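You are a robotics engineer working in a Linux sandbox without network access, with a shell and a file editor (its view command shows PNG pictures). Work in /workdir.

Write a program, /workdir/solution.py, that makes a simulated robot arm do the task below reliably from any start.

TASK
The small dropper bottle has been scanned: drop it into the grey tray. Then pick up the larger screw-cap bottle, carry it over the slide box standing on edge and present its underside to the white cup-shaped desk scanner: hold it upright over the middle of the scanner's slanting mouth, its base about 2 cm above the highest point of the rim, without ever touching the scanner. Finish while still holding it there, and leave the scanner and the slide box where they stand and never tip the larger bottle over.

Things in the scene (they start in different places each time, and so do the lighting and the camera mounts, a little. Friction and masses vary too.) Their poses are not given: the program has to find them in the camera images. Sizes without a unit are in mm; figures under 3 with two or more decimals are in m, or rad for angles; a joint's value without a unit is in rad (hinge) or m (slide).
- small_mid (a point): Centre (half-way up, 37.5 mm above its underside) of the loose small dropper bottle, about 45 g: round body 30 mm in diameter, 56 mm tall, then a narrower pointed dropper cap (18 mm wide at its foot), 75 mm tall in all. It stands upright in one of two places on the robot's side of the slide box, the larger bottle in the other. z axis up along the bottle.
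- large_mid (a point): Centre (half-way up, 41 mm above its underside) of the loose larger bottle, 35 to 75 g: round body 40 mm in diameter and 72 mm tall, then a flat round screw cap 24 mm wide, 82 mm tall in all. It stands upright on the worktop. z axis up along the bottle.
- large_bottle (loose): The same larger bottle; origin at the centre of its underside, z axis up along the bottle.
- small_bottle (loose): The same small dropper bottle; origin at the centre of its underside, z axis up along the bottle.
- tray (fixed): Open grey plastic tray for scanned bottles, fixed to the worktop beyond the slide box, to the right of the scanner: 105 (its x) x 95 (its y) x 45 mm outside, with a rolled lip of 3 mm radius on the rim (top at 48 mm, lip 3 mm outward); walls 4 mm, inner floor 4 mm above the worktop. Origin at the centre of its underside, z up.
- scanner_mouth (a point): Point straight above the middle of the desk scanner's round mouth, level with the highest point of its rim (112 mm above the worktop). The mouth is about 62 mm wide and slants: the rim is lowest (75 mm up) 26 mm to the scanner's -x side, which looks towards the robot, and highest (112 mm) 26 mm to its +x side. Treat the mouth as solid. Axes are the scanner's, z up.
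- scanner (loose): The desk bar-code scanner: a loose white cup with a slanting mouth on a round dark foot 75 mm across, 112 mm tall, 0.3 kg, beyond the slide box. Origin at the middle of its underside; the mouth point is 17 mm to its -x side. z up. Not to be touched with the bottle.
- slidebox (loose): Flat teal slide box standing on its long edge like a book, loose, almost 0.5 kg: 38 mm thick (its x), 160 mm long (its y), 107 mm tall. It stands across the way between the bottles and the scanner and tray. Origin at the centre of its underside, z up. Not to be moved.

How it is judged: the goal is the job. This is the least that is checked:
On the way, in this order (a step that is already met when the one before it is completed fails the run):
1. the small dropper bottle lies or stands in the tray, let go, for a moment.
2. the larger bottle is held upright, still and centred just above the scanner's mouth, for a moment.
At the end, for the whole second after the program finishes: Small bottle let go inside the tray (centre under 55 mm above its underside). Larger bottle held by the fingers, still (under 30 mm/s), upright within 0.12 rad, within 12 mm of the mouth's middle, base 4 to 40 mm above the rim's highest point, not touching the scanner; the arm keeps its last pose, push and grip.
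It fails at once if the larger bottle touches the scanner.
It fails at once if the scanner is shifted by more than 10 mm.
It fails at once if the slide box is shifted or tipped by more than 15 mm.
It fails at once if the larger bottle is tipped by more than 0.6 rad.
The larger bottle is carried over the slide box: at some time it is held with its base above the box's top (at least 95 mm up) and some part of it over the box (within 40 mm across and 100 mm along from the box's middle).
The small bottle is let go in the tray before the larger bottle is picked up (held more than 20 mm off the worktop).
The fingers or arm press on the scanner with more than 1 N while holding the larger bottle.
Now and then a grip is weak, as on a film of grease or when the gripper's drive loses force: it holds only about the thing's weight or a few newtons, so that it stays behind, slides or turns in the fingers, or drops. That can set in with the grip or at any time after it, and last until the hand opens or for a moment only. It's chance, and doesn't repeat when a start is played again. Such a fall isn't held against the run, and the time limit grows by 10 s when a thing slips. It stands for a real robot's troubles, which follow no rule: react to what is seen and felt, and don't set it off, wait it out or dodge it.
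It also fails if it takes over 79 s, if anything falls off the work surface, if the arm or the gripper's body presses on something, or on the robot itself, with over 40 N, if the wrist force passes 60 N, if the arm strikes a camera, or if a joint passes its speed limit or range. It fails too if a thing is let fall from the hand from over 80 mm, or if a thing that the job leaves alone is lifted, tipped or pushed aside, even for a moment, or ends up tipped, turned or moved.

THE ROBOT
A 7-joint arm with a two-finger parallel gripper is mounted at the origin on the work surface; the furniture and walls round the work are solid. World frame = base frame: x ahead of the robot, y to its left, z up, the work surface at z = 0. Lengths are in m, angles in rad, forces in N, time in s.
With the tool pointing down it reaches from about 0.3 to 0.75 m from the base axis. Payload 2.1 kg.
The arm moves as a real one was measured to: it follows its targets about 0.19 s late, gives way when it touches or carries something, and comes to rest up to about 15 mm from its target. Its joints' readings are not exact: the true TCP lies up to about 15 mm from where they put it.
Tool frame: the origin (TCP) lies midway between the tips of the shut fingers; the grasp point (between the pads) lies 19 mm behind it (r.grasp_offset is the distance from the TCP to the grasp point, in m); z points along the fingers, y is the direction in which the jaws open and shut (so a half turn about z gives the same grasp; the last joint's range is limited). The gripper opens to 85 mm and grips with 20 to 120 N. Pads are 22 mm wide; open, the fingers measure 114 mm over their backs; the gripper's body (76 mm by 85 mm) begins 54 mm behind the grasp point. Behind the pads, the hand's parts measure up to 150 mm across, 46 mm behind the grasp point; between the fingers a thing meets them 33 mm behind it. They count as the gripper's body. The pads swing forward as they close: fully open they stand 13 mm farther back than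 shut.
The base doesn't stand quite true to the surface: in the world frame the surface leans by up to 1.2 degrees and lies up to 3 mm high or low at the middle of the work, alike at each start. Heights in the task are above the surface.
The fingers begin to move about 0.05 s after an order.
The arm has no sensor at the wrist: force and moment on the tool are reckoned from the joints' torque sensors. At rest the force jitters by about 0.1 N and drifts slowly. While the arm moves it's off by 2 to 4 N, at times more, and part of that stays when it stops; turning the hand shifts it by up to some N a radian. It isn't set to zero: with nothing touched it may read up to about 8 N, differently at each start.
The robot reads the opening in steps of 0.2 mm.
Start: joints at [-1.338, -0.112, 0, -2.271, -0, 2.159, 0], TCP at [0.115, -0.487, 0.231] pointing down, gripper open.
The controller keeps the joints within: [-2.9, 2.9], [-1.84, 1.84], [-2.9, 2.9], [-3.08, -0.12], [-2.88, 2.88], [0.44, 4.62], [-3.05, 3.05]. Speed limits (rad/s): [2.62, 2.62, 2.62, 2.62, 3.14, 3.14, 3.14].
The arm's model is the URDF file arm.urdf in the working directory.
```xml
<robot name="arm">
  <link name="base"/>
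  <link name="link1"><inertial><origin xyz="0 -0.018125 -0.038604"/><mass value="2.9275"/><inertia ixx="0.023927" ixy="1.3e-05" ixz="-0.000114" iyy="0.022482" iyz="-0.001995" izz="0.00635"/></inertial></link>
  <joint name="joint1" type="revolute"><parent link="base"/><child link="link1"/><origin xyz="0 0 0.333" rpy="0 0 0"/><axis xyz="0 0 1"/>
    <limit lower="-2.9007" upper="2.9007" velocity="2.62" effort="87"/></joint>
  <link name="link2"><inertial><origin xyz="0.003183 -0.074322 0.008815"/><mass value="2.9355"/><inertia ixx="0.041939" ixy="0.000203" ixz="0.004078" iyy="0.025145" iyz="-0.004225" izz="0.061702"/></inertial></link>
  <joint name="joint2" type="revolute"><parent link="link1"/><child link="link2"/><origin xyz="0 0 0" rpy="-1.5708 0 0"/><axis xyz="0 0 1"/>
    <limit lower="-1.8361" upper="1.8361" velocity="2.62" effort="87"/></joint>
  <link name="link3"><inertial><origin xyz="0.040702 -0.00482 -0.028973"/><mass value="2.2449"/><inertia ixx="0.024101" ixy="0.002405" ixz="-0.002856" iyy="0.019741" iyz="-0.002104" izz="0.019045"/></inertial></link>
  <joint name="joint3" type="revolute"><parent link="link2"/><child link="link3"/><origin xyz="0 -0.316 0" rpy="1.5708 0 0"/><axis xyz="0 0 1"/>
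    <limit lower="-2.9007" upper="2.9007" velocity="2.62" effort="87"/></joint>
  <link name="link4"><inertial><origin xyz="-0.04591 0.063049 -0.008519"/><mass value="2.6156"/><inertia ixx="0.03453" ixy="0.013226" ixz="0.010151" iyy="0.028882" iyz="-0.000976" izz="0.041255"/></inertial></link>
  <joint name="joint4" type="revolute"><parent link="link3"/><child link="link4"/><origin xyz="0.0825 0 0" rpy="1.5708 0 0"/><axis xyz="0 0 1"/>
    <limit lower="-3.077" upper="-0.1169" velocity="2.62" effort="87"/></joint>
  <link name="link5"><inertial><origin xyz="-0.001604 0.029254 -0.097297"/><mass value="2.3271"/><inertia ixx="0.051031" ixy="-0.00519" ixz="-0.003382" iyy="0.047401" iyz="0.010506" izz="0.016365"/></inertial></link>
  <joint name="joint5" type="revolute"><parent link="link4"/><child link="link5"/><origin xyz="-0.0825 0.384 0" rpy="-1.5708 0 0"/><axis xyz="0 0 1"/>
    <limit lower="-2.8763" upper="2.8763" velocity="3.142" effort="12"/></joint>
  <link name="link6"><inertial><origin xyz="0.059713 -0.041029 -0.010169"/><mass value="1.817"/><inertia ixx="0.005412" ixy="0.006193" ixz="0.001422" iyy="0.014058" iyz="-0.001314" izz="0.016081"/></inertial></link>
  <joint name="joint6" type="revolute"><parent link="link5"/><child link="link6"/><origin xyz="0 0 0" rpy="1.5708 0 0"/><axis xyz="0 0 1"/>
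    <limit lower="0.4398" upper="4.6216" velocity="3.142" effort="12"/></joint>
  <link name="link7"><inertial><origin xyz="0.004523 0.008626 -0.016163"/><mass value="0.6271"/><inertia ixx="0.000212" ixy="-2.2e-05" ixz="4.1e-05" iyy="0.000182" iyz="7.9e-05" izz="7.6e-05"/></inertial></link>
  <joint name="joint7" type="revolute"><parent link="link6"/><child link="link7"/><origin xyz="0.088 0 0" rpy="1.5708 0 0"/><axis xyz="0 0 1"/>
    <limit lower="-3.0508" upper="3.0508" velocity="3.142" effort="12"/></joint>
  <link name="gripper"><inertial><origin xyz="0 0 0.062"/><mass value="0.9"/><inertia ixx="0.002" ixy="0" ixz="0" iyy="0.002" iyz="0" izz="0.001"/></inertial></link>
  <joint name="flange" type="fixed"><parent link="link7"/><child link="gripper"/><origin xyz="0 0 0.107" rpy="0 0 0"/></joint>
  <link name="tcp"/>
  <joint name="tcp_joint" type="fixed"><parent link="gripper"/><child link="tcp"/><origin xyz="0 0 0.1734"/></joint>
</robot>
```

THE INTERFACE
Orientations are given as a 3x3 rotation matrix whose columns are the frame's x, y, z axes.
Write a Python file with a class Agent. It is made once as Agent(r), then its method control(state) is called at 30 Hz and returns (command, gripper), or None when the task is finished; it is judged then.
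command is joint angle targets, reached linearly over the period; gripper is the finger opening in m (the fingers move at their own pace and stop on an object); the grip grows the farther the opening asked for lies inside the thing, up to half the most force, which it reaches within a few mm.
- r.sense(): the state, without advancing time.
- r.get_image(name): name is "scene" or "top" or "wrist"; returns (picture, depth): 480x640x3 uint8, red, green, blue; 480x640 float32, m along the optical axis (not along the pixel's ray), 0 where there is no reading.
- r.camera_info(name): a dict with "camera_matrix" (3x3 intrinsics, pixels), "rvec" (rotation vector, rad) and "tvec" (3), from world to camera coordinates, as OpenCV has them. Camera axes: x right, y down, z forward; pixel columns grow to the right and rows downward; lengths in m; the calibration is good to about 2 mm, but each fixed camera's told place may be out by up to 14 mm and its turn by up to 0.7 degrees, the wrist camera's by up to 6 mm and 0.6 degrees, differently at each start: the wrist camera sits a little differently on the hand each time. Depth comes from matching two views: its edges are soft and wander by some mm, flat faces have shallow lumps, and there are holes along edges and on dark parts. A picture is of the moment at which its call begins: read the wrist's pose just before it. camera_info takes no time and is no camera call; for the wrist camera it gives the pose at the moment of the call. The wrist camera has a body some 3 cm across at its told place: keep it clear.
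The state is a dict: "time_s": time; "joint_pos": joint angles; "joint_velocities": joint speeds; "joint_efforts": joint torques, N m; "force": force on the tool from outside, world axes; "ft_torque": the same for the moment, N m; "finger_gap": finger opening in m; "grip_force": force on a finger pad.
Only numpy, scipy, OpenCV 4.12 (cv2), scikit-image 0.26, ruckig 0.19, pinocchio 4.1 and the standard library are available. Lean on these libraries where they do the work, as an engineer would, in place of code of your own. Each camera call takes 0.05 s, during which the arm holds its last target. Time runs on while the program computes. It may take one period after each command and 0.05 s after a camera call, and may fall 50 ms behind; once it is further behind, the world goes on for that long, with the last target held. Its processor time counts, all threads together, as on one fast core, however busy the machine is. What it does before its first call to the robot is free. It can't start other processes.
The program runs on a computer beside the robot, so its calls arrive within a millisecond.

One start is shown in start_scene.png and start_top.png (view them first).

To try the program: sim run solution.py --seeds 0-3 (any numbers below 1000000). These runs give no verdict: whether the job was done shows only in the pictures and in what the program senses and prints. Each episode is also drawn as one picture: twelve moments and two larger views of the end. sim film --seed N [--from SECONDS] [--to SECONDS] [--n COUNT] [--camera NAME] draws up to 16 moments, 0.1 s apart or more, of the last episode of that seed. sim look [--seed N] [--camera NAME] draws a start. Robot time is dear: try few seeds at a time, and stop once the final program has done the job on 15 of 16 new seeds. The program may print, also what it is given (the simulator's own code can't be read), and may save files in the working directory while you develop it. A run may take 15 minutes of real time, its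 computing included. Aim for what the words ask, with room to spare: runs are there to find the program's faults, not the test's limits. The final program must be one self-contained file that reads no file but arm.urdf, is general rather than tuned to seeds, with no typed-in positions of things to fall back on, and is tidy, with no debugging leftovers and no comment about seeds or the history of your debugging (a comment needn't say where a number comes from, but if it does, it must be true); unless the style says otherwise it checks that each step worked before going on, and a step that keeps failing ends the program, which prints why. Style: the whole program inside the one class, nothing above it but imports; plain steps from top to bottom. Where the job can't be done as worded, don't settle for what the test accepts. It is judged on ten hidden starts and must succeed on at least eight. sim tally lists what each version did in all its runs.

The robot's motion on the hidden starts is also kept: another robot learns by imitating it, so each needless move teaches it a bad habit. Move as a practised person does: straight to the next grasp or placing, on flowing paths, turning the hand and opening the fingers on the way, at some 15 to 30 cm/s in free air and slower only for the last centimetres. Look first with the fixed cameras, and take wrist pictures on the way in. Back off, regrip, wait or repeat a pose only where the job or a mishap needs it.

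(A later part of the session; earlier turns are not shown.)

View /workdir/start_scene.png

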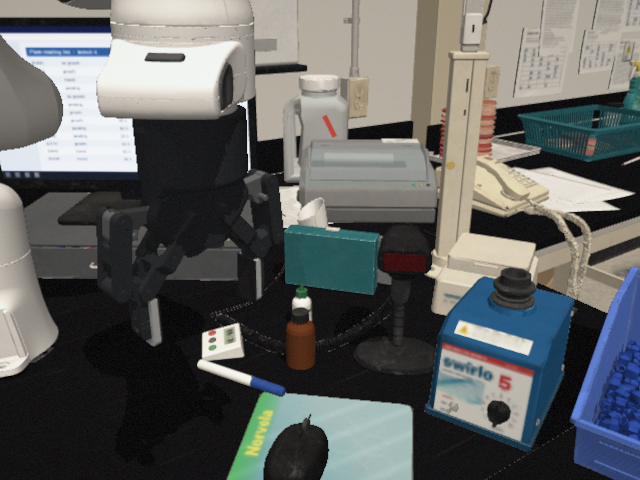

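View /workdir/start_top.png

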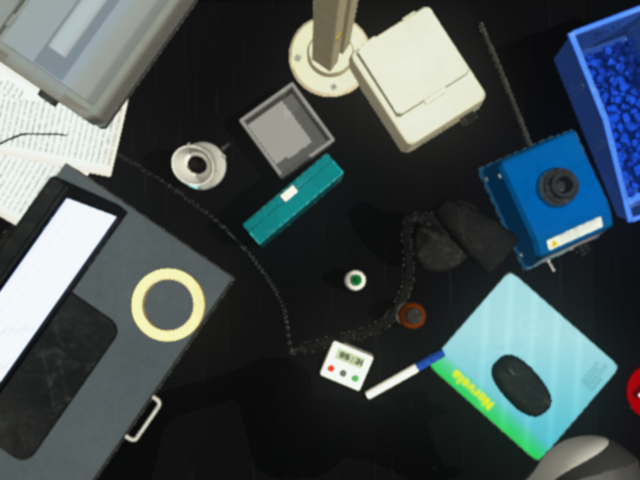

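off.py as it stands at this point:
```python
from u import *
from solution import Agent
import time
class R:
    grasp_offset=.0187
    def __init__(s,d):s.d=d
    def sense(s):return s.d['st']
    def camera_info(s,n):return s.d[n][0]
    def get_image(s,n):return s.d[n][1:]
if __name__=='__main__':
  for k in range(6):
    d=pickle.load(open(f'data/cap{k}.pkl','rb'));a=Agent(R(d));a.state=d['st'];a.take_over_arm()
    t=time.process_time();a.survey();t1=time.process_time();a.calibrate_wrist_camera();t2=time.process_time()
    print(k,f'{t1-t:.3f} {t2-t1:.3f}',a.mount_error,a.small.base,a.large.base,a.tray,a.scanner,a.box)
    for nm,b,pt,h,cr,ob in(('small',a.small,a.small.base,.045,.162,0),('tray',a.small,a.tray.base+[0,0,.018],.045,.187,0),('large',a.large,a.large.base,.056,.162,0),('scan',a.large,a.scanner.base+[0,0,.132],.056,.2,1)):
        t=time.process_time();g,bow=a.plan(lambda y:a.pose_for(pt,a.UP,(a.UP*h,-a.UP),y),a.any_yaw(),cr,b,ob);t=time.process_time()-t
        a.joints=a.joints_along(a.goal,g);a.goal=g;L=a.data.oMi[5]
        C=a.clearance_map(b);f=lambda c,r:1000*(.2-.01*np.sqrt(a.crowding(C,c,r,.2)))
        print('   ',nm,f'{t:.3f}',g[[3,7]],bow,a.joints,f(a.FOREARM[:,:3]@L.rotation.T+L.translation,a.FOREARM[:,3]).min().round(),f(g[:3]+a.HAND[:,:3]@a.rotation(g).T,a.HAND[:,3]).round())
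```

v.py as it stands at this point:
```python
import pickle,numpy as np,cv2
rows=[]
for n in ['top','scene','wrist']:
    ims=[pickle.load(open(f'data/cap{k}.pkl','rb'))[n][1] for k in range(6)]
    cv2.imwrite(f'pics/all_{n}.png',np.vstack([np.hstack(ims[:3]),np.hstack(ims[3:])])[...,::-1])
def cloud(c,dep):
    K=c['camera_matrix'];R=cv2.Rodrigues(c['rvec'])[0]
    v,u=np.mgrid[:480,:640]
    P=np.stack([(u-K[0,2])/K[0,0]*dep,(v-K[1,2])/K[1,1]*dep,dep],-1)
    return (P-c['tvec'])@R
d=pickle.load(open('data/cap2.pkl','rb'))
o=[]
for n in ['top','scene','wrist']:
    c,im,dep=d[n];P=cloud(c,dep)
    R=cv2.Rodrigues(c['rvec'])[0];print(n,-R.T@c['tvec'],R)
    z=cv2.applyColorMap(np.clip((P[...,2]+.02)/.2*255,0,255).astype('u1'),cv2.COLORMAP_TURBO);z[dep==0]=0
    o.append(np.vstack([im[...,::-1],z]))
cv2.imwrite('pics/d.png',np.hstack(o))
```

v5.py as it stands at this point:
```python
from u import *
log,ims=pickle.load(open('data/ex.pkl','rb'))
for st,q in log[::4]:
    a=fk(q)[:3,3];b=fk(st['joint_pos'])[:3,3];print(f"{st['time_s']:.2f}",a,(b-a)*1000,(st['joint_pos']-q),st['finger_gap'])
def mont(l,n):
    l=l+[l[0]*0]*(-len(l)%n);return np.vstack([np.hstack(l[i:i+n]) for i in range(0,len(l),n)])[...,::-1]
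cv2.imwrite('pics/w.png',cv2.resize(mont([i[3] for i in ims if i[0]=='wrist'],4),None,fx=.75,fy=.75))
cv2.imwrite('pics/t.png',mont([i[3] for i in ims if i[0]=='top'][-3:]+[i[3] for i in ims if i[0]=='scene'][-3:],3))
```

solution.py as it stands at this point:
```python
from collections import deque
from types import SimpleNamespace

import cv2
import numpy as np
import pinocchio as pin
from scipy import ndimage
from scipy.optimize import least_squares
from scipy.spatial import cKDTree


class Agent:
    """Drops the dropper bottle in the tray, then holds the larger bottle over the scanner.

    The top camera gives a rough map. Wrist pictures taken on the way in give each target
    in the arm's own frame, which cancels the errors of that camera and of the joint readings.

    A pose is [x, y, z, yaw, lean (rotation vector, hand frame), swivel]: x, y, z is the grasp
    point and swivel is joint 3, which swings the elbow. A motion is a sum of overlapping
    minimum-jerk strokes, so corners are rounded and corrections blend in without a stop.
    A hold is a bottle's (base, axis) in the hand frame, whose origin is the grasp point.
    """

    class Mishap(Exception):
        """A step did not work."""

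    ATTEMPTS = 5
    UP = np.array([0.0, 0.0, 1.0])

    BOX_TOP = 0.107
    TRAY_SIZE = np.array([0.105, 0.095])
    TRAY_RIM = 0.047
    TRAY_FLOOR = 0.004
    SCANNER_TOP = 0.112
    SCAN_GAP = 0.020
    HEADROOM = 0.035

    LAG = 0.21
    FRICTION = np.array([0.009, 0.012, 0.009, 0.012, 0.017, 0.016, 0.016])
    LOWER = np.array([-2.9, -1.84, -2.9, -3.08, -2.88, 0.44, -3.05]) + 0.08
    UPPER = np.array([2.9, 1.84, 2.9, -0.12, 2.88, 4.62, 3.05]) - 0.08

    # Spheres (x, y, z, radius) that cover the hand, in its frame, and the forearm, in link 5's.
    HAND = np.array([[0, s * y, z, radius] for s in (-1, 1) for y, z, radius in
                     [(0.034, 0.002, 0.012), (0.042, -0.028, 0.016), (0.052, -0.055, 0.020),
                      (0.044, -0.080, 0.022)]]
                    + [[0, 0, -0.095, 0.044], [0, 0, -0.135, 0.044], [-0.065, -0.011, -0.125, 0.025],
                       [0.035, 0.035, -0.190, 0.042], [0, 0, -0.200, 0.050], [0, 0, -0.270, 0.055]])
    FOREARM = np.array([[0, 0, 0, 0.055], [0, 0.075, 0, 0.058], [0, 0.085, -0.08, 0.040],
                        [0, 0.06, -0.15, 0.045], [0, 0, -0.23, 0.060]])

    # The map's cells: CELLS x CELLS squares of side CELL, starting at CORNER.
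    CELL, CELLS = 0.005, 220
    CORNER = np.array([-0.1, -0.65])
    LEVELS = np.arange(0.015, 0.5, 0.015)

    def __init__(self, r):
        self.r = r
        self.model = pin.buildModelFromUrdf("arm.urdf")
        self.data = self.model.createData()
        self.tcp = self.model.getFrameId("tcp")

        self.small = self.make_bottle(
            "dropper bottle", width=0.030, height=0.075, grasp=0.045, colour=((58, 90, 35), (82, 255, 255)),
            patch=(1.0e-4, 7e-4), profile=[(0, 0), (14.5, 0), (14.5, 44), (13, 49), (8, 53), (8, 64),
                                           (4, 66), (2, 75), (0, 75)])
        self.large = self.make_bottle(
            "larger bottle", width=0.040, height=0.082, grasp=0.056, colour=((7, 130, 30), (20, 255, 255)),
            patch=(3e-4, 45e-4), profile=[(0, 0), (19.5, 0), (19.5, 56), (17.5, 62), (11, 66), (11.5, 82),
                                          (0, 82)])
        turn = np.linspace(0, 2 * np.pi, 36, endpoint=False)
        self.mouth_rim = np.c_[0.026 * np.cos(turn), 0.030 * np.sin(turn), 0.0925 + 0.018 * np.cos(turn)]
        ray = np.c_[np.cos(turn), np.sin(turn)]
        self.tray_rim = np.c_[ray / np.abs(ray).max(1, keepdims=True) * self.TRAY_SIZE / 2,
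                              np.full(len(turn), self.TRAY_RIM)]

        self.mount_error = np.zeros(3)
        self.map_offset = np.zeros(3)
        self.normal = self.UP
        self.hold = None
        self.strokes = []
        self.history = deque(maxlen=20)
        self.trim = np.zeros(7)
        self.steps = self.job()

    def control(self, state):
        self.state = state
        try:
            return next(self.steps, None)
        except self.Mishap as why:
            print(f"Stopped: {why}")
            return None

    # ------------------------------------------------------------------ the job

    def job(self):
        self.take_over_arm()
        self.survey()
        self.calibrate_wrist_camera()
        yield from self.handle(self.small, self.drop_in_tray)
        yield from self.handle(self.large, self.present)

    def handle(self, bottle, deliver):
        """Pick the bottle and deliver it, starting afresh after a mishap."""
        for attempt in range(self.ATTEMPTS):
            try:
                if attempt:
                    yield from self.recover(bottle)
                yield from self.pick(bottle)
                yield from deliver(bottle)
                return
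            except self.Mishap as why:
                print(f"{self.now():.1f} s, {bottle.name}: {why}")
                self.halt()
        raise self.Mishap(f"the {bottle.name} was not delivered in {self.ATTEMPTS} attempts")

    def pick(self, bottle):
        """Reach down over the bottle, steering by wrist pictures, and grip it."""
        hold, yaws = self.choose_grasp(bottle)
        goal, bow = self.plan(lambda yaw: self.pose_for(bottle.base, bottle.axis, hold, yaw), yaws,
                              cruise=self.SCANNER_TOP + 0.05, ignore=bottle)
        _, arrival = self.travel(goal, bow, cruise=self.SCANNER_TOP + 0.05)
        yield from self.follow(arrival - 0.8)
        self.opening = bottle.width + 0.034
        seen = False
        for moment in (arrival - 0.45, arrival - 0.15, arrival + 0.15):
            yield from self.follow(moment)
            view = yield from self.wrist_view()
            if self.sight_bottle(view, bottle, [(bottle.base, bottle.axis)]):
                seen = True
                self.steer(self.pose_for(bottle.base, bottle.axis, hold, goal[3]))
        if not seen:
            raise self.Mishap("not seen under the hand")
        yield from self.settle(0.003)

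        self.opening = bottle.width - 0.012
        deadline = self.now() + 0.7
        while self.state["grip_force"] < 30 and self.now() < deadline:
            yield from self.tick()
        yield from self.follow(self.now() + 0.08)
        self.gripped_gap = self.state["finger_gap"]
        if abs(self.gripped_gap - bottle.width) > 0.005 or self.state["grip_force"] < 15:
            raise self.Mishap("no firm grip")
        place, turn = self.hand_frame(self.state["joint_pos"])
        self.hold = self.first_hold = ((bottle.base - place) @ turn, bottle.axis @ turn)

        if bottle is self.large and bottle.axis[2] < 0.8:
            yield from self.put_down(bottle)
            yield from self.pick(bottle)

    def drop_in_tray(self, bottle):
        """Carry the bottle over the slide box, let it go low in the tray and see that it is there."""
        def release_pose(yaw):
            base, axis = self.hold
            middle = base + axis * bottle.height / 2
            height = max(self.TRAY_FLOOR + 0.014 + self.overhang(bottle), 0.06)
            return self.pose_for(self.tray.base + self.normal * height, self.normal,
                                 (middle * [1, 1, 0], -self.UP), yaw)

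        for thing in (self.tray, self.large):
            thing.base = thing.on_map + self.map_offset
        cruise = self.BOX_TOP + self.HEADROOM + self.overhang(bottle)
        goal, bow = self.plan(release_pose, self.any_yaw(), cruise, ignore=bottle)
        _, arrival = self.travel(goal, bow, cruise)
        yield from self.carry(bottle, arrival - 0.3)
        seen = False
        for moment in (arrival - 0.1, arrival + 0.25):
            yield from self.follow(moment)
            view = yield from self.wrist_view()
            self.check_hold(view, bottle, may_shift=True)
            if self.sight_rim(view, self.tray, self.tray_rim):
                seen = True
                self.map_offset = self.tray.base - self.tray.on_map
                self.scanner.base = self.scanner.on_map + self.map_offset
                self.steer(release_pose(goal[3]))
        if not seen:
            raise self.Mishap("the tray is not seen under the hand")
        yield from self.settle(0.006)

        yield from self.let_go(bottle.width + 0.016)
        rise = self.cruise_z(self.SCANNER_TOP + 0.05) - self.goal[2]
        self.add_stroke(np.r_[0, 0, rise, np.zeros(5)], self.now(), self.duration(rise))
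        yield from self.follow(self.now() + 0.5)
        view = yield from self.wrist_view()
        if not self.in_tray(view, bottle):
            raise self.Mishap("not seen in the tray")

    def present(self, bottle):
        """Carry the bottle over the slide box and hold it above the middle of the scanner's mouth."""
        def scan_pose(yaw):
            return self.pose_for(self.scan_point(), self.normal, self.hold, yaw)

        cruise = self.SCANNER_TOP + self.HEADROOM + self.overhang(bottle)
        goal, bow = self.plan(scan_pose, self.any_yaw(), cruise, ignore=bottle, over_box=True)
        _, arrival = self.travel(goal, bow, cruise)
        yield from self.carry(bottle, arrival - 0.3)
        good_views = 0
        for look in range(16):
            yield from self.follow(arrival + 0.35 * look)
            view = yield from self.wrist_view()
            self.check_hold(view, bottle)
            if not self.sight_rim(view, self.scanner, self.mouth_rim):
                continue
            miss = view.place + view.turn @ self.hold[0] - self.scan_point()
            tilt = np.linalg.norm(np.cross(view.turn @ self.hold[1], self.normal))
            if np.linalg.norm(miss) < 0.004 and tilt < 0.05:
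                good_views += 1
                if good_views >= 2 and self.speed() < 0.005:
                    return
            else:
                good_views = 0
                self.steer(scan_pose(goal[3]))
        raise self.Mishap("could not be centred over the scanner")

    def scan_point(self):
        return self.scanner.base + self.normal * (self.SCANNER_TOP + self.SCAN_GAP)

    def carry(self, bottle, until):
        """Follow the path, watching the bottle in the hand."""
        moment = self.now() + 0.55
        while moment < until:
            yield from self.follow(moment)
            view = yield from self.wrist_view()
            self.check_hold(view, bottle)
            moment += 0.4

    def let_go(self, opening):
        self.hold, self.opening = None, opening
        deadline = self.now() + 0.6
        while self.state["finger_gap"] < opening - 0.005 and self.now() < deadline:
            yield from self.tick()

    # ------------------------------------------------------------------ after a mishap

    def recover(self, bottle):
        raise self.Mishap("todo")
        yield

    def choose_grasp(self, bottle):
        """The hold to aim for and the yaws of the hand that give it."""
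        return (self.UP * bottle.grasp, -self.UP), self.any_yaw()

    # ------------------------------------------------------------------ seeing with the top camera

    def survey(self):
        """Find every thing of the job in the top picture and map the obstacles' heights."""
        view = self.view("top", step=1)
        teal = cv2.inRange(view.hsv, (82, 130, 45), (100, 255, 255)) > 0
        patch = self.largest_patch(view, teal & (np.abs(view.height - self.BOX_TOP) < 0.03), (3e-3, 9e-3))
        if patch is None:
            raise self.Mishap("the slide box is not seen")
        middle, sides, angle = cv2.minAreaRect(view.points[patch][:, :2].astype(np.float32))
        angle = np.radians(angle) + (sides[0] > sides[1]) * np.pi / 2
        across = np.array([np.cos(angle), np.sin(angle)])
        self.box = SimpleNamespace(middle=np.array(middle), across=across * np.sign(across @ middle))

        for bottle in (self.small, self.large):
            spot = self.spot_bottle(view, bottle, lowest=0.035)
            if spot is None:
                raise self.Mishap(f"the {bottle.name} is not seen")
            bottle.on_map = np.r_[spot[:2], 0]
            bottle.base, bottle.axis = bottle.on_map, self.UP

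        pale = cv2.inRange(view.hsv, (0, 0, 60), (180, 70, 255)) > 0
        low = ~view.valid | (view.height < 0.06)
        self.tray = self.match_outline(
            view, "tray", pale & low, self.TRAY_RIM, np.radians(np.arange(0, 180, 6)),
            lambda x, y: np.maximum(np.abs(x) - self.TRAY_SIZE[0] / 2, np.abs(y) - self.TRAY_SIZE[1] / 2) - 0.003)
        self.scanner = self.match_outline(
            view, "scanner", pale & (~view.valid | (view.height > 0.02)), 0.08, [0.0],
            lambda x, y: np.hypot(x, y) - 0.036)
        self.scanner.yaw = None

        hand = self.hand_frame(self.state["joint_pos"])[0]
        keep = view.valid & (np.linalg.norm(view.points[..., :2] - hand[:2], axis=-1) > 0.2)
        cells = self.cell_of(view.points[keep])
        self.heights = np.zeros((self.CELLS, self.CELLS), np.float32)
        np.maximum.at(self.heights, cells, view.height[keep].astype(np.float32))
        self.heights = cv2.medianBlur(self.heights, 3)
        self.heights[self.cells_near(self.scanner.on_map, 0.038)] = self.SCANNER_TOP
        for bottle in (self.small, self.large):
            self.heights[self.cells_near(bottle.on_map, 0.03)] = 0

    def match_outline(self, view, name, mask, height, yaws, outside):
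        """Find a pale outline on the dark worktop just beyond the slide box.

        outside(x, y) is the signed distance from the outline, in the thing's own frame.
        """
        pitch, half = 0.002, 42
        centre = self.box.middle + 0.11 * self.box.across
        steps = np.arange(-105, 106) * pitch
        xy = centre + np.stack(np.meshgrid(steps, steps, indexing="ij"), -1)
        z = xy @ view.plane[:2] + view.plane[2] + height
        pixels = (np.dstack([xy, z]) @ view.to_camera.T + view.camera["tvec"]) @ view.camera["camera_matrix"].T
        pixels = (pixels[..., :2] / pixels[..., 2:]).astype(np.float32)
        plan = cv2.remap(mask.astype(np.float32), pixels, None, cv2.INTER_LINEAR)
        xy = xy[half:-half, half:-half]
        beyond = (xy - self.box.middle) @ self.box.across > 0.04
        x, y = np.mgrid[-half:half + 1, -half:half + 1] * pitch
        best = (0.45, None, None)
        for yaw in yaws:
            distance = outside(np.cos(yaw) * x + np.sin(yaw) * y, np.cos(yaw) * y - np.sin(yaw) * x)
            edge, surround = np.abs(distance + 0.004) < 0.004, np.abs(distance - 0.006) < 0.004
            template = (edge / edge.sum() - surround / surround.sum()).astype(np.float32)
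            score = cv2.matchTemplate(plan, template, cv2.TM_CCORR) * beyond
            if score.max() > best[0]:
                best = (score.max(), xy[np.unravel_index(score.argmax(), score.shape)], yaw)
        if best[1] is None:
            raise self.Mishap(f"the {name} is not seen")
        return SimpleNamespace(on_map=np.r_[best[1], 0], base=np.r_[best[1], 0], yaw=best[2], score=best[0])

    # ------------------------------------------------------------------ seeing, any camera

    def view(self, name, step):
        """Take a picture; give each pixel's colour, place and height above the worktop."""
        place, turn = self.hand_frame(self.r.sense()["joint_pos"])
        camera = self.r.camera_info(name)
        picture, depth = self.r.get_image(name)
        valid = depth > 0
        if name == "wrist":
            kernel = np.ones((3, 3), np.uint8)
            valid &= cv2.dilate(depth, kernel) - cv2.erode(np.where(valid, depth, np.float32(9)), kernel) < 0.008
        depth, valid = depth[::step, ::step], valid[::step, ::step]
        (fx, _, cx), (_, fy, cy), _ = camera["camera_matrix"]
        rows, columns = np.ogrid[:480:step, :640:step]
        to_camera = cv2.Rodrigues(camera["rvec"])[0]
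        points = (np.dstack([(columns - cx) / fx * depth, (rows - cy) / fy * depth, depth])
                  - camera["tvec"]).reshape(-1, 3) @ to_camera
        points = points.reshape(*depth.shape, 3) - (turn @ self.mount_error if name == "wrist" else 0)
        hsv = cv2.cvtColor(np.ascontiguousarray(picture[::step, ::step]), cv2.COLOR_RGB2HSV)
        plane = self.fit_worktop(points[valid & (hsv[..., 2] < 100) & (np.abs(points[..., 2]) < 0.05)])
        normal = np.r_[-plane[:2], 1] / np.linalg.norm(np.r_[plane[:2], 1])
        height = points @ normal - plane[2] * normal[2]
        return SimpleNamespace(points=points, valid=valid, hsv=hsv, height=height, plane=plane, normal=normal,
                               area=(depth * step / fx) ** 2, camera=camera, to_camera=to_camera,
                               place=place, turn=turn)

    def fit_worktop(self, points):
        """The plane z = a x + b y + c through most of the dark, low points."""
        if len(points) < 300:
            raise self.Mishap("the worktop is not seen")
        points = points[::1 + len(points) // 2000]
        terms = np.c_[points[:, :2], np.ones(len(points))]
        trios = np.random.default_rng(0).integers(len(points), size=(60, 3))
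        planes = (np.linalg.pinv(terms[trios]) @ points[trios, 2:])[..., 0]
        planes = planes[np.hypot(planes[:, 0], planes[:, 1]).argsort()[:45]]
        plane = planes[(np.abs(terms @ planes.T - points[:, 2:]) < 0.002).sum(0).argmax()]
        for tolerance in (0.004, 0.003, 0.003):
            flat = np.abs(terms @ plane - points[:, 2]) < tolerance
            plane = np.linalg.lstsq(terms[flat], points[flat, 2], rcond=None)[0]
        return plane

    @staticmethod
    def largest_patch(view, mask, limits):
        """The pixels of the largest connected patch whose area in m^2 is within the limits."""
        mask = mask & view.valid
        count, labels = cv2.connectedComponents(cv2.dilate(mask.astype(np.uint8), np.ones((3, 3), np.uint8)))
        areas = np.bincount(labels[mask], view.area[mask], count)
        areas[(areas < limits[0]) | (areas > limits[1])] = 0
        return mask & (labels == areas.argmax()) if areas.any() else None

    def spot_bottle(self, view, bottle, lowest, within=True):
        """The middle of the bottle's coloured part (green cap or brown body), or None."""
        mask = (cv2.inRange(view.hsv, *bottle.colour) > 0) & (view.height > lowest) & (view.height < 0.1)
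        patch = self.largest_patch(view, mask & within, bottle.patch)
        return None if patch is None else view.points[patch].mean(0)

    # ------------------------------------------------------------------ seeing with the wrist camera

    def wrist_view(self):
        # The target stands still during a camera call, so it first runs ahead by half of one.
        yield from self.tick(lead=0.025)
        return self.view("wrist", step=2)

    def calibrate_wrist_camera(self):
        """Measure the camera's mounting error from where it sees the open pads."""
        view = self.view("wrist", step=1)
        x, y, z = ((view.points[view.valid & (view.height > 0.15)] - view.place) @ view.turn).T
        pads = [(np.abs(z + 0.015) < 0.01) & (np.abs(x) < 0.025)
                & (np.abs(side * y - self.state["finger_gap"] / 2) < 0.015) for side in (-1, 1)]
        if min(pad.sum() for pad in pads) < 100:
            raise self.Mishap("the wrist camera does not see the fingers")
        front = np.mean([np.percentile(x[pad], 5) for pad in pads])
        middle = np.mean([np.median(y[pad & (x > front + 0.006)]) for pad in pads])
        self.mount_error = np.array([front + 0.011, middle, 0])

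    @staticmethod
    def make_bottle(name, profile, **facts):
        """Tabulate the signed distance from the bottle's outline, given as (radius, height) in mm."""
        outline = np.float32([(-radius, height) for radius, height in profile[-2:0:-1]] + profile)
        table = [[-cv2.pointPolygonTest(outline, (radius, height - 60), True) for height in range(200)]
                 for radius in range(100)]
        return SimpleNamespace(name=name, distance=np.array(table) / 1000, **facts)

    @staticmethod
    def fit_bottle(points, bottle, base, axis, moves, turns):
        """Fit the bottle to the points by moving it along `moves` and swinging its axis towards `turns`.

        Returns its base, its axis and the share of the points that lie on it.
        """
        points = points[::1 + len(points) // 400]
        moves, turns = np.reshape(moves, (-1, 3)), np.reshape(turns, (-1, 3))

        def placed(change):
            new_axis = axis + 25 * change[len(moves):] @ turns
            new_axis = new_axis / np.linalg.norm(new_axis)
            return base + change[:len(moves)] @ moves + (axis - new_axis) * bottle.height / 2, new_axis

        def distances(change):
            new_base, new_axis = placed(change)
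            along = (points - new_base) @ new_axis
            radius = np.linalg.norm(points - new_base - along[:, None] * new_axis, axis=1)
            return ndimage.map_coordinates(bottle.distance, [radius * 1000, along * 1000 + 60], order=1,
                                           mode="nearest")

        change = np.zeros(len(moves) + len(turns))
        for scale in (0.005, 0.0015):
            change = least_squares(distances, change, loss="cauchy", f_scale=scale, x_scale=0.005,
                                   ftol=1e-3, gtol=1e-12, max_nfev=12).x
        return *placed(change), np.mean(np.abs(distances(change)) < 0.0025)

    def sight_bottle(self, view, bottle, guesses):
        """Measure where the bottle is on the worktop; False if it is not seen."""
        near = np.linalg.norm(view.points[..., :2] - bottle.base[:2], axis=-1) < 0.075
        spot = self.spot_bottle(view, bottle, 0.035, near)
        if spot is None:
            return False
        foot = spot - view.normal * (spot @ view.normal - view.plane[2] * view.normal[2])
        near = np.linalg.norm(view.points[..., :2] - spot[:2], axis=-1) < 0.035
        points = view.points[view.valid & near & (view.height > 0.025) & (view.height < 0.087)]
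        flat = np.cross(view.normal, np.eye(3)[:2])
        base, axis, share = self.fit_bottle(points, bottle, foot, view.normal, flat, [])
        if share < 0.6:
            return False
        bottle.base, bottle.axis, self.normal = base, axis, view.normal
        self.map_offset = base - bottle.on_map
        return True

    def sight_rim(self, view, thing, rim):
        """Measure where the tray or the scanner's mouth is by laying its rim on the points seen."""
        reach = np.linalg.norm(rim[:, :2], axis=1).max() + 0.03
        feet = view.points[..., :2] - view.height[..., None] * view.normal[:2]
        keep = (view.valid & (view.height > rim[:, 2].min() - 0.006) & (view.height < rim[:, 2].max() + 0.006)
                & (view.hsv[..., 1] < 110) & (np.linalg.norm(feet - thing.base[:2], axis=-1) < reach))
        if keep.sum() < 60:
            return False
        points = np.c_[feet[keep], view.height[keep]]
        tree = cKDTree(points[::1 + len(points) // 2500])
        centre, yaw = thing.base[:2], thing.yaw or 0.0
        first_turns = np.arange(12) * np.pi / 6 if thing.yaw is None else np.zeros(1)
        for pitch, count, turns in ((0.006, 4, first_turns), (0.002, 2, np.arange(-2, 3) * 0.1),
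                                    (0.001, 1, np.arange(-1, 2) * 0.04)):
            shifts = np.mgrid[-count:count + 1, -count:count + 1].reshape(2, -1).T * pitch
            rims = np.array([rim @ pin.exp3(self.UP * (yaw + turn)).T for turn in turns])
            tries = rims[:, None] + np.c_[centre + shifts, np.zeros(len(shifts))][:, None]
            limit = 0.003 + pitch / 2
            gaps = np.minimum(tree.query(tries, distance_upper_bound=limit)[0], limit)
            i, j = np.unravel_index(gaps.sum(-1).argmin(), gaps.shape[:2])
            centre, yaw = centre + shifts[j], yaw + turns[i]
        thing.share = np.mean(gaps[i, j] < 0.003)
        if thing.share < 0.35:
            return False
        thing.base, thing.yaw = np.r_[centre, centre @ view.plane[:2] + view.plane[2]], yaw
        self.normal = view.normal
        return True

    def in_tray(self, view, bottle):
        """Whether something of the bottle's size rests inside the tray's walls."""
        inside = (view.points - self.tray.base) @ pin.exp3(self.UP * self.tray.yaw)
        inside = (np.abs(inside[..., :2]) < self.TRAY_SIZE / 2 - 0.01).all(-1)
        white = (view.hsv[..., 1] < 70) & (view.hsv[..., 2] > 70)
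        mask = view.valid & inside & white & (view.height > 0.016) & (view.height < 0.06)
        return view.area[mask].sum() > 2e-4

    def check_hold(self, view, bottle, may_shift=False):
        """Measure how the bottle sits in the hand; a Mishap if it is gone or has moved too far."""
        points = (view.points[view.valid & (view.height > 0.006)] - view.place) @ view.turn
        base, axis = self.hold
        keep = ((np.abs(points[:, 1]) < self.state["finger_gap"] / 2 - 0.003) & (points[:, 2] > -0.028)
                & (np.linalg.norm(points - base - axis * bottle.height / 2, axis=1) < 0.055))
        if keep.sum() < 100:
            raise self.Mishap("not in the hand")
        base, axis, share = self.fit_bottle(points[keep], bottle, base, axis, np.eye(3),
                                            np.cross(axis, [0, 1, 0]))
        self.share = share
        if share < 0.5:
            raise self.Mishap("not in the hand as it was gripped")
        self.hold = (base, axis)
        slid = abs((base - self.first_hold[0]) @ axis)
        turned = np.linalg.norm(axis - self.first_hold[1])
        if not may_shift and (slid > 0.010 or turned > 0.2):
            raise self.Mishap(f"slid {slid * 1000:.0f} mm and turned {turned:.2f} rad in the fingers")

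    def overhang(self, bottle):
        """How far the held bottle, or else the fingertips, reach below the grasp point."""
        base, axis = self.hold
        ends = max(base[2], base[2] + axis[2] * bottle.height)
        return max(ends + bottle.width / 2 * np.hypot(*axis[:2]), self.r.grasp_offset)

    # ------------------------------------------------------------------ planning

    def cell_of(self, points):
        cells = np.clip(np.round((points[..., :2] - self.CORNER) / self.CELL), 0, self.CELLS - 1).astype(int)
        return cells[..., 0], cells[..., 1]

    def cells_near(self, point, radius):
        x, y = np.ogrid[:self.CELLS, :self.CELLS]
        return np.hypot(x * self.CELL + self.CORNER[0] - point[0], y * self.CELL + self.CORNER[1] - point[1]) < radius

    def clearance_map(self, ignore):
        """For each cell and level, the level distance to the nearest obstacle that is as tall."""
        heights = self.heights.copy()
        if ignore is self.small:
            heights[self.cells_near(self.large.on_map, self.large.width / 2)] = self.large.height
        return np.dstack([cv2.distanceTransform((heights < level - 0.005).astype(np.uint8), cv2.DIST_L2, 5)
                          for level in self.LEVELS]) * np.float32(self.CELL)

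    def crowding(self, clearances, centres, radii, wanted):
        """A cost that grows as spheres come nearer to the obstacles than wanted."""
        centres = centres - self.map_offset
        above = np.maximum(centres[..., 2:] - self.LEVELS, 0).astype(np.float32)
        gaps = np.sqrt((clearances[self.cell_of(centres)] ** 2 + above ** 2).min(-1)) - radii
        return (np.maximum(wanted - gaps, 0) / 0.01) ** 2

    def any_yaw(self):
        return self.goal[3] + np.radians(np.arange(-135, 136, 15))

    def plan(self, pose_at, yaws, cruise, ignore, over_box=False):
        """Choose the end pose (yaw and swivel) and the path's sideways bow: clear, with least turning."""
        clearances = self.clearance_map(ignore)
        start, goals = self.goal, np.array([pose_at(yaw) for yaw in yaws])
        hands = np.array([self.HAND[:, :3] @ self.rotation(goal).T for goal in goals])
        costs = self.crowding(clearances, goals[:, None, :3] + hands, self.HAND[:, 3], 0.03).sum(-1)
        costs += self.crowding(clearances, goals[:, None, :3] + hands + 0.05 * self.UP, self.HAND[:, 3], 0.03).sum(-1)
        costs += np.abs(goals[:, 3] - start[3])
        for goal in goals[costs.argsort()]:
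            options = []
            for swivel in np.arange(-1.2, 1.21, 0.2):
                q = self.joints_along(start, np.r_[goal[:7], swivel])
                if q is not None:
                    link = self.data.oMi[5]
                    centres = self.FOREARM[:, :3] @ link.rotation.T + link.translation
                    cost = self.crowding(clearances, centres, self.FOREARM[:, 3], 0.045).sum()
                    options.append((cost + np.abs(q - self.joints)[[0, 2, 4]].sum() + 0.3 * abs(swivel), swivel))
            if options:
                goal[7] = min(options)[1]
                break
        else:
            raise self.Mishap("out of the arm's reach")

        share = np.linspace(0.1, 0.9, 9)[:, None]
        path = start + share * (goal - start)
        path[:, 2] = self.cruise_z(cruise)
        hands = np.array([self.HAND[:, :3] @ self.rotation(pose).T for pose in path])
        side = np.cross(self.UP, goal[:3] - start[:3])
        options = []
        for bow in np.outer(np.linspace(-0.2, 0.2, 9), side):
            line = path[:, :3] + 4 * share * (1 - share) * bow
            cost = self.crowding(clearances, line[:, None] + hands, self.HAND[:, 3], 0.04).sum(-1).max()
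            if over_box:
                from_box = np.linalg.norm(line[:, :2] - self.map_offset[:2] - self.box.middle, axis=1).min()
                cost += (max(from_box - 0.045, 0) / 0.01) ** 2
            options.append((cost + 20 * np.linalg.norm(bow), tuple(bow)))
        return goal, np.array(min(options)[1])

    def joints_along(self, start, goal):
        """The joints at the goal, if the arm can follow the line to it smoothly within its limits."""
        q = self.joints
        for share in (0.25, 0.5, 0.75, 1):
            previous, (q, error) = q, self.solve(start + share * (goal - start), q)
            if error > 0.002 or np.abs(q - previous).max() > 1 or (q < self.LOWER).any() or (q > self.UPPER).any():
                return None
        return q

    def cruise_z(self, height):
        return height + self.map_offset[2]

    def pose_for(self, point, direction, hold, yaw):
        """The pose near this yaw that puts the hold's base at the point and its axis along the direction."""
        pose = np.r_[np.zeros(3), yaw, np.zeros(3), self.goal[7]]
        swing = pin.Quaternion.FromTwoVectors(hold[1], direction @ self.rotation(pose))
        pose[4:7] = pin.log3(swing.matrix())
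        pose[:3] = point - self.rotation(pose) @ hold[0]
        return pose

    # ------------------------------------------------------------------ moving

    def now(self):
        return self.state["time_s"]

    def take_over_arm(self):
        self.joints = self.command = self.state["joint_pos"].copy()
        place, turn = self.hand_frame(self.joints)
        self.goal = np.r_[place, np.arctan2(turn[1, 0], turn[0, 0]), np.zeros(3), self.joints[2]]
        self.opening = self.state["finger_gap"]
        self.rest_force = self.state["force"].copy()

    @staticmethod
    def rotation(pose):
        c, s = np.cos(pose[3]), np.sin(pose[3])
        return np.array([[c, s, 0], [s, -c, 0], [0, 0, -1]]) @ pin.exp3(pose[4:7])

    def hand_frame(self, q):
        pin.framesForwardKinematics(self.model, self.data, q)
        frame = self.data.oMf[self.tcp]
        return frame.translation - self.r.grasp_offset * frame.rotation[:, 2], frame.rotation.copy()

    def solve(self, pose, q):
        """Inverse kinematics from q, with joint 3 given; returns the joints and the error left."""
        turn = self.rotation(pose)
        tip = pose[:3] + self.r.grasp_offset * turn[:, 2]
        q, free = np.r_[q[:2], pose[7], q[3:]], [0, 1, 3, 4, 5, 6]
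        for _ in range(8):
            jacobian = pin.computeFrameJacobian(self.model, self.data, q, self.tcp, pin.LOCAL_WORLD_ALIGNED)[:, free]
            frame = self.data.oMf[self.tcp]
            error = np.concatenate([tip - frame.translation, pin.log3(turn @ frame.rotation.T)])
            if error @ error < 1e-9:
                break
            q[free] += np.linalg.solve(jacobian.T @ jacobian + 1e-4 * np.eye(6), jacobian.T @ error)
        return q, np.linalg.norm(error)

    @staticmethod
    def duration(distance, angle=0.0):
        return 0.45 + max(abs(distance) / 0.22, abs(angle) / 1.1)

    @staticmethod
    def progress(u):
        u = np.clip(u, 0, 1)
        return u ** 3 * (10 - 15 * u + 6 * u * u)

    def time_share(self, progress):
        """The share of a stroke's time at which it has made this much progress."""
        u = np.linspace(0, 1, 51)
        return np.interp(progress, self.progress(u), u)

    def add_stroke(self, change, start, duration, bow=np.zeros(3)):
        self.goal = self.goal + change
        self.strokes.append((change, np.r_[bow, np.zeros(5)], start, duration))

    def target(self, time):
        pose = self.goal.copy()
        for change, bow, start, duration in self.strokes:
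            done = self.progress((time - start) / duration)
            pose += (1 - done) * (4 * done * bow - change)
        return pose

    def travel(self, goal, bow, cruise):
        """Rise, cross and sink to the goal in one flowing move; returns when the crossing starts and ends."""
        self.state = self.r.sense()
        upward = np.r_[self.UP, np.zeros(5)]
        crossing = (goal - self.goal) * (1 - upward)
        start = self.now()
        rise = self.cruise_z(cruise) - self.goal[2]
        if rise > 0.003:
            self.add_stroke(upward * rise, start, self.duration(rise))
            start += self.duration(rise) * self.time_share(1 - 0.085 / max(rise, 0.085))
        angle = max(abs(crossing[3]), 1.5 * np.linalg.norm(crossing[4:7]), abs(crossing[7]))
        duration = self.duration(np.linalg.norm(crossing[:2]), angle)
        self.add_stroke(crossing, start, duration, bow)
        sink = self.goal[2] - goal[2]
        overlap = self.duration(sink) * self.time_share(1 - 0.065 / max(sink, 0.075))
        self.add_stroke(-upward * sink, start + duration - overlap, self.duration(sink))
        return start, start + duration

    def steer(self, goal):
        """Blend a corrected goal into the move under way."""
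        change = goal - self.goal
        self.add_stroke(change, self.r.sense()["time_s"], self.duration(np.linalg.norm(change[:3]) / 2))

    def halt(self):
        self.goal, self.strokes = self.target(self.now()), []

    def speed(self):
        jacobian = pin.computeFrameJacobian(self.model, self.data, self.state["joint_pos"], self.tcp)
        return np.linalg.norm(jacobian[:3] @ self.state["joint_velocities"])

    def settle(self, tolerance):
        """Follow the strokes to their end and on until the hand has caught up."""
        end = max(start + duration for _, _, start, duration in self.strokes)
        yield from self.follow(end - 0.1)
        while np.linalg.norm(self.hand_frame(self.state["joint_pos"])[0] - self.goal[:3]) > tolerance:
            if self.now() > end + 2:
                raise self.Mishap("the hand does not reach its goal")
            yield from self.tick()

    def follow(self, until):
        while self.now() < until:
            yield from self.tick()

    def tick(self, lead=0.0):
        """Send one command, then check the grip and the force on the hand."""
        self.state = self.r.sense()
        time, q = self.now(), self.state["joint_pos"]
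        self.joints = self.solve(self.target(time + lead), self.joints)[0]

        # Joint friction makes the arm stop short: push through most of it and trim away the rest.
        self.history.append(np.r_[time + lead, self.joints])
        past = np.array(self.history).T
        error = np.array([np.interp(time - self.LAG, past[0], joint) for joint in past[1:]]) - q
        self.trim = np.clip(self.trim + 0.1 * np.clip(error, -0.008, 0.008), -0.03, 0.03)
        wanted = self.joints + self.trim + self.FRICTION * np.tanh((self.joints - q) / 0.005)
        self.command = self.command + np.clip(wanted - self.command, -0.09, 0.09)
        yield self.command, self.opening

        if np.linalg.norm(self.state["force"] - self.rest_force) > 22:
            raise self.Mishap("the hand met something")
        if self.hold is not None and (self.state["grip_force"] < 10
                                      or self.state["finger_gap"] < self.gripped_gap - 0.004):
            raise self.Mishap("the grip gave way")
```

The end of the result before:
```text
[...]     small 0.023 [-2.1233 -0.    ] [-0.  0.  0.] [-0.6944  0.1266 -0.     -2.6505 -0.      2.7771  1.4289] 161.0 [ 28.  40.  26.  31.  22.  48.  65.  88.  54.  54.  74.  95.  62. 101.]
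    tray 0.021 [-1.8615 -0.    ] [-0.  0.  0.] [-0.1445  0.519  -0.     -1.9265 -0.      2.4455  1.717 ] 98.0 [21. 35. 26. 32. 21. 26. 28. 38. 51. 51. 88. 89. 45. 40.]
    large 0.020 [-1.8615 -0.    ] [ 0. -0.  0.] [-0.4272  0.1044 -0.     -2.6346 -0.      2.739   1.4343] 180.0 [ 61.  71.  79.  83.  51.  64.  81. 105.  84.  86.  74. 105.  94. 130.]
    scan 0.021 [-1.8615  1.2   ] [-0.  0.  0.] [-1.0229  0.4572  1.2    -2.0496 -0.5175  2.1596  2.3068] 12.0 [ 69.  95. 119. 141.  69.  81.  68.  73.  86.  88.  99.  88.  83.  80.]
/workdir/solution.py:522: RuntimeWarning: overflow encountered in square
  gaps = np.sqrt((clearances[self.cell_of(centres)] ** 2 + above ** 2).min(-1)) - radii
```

```bash
cd /workdir; python - <<'E'
s=open('/workdir/solution.py').read()
s=s.replace("""        return np.dstack([cv2.distanceTransform((heights < level - 0.005).astype(np.uint8), cv2.DIST_L2, 5)
                          for level in self.LEVELS]) * np.float32(self.CELL)""","""        return np.dstack([cv2.distanceTransform((heights < level - 0.007).astype(np.uint8), cv2.DIST_L2, 5)
                          for level in self.LEVELS]).clip(0, self.CELLS) * np.float32(self.CELL)""")
open('/workdir/solution.py','w').write(s)
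E
cat > off2.py <<'E'
from off import *
d=pickle.load(open('data/cap5.pkl','rb'));a=Agent(R(d));a.state=d['st'];a.take_over_arm();a.survey()
C=a.clearance_map(a.large);f=lambda c,r:1000*(.2-.01*np.sqrt(a.crowding(C,c,r,.2)))
for sw in np.arange(0,2.1,.3):
    g=a.pose_for(a.scanner.base+[0,0,.132],a.UP,(a.UP*.056,-a.UP),-1.6);g[7]=sw;q=a.joints_along(a.goal,g)
    L=a.data.oMi[5];print(sw,q,f(a.FOREARM[:,:3]@L.rotation.T+L.translation,a.FOREARM[:,3]).round())
d=pickle.load(open('data/cap2.pkl','rb'));r=R(d);a=Agent(r);a.state=d['st'];a.take_over_arm();a.survey();a.calibrate_wrist_camera()
log,ims=pickle.load(open('data/ex.pkl','rb'))
for k,(n,st,c,im,dep) in enumerate([i for i in ims if i[0]=='wrist']):
    r.d={'st':st,'wrist':(c,im,dep)};t=time.process_time();v=a.view('wrist',2);t1=time.process_time()
    if 3<=k<=9:
        for b in(a.small,a.large):
            t2=time.process_time();print(k,b.name,a.sight_bottle(v,b,0),b.base,f'{t1-t:.3f} {time.process_time()-t2:.3f}')
    if k>=11:
        for th,rim in((a.tray,a.tray_rim),(a.scanner,a.mouth_rim)):
            t2=time.process_time();print(k,a.sight_rim(v,th,rim),th.base,th.yaw,th.share,f'{time.process_time()-t2:.3f}')
    if k==15:
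      for ang in range(0,360,60):
        v=a.view('wrist',2);u=np.array([np.cos(np.radians(ang)),np.sin(np.radians(ang))])
        if ang==0:b0=a.scanner.base.copy()
        v.valid&=(v.points[...,:2]-v.height[...,None]*v.normal[:2]-b0[:2])@u>.006
        a.scanner.base=b0+[.008,-.006,0];a.scanner.yaw=None
        print(ang,a.sight_rim(v,a.scanner,a.mouth_rim),(a.scanner.base-b0)*1000,a.scanner.yaw,a.scanner.share)
E
OMP_NUM_THREADS=1 python off2.py
```

```text
0.0 [ 0.0937  0.1822  0.     -2.0738 -0.      2.256   1.6937] [ 52. -27.  38. 100. 183.]
0.3 [-0.1969  0.1905  0.3    -2.0733 -0.0722  2.2542  1.7437] [ 57. -23.  44. 108. 193.]
0.6 [-0.4852  0.2194  0.6    -2.0715 -0.1583  2.2473  1.8032] [ 62. -17.  53. 119. 200.]
0.8999999999999999 [-0.7667  0.287   0.9    -2.0663 -0.2839  2.2279  1.8893] [ 68.  -7.  63. 131. 200.]
1.2 [-1.0229  0.4572  1.2    -2.0496 -0.5176  2.1596  2.0453] [ 84.  10.  84. 153. 200.]
1.5 None [106.  40. 122. 188. 200.]
1.7999999999999998 [-1.8393 -0.6232  1.8    -2.0311  0.7045  2.0709  1.2242] [ 13. -20.  -2.  30.  95.]
2.1 None [200. 196. 200. 191. 198.]
3 dropper bottle True [ 0.3591 -0.2986  0.0062] 0.007 0.010
3 larger bottle True [ 0.3994 -0.2107  0.0033] 0.007 0.011
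4 dropper bottle True [ 0.3642 -0.2983  0.0084] 0.005 0.010
4 larger bottle True [ 0.4044 -0.2109  0.0058] 0.005 0.011
5 dropper bottle True [ 0.3658 -0.2985  0.009 ] 0.005 0.009
5 larger bottle True [ 0.4063 -0.2109  0.0066] 0.005 0.011
6 dropper bottle True [ 0.3655 -0.2982  0.009 ] 0.006 0.010
6 larger bottle True [ 0.4064 -0.2107  0.0066] 0.006 0.011
7 dropper bottle True [ 0.3662 -0.2964  0.0086] 0.006 0.010
7 larger bottle True [ 0.4068 -0.2088  0.0062] 0.006 0.011
8 dropper bottle True [ 0.3655 -0.299   0.0091] 0.006 0.011
8 larger bottle True [ 0.4059 -0.2114  0.0066] 0.006 0.011
9 dropper bottle True [ 0.3663 -0.2992  0.0093] 0.006 0.011
9 larger bottle True [ 0.4068 -0.2117  0.0069] 0.006 0.011
11 True [ 0.6316 -0.0894  0.0094] 0.7330382858376184 0.6666666666666666 0.007
11 True [0.5836 0.0406 0.0028] 5.799586531581287 0.6944444444444444 0.017
12 True [ 0.6336 -0.0924  0.0095] 0.7330382858376184 0.9166666666666666 0.008
12 True [0.5836 0.0396 0.0027] 5.7395865315812875 0.9166666666666666 0.007
13 True [ 0.6336 -0.0914  0.0094] 0.7330382858376184 0.9166666666666666 0.007
13 True [0.5836 0.0396 0.0026] 5.7795865315812875 1.0 0.007
14 True [ 0.6386 -0.0894  0.0116] 0.6930382858376184 0.6666666666666666 0.007
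14 True [0.5886 0.0426 0.0051] 5.7795865315812875 1.0 0.007
15 True [ 0.6376 -0.0874  0.0118] 0.6930382858376184 0.6666666666666666 0.007
15 True [0.5876 0.0426 0.005 ] 5.7795865315812875 1.0 0.007
0 True [-1.      0.     -0.0385] 5.759586531581287 0.4444444444444444
60 True [-2.      0.     -0.0771] 5.435987755982989 0.4444444444444444
120 True [1.     0.     0.0385] 5.799586531581287 0.4444444444444444
180 True [ 0.     -1.      0.0378] 5.819586531581287 0.4722222222222222
240 True [ 0.     -1.      0.0378] 5.819586531581287 0.4722222222222222
300 True [-1.      0.     -0.0385] 5.859586531581287 0.4722222222222222
```

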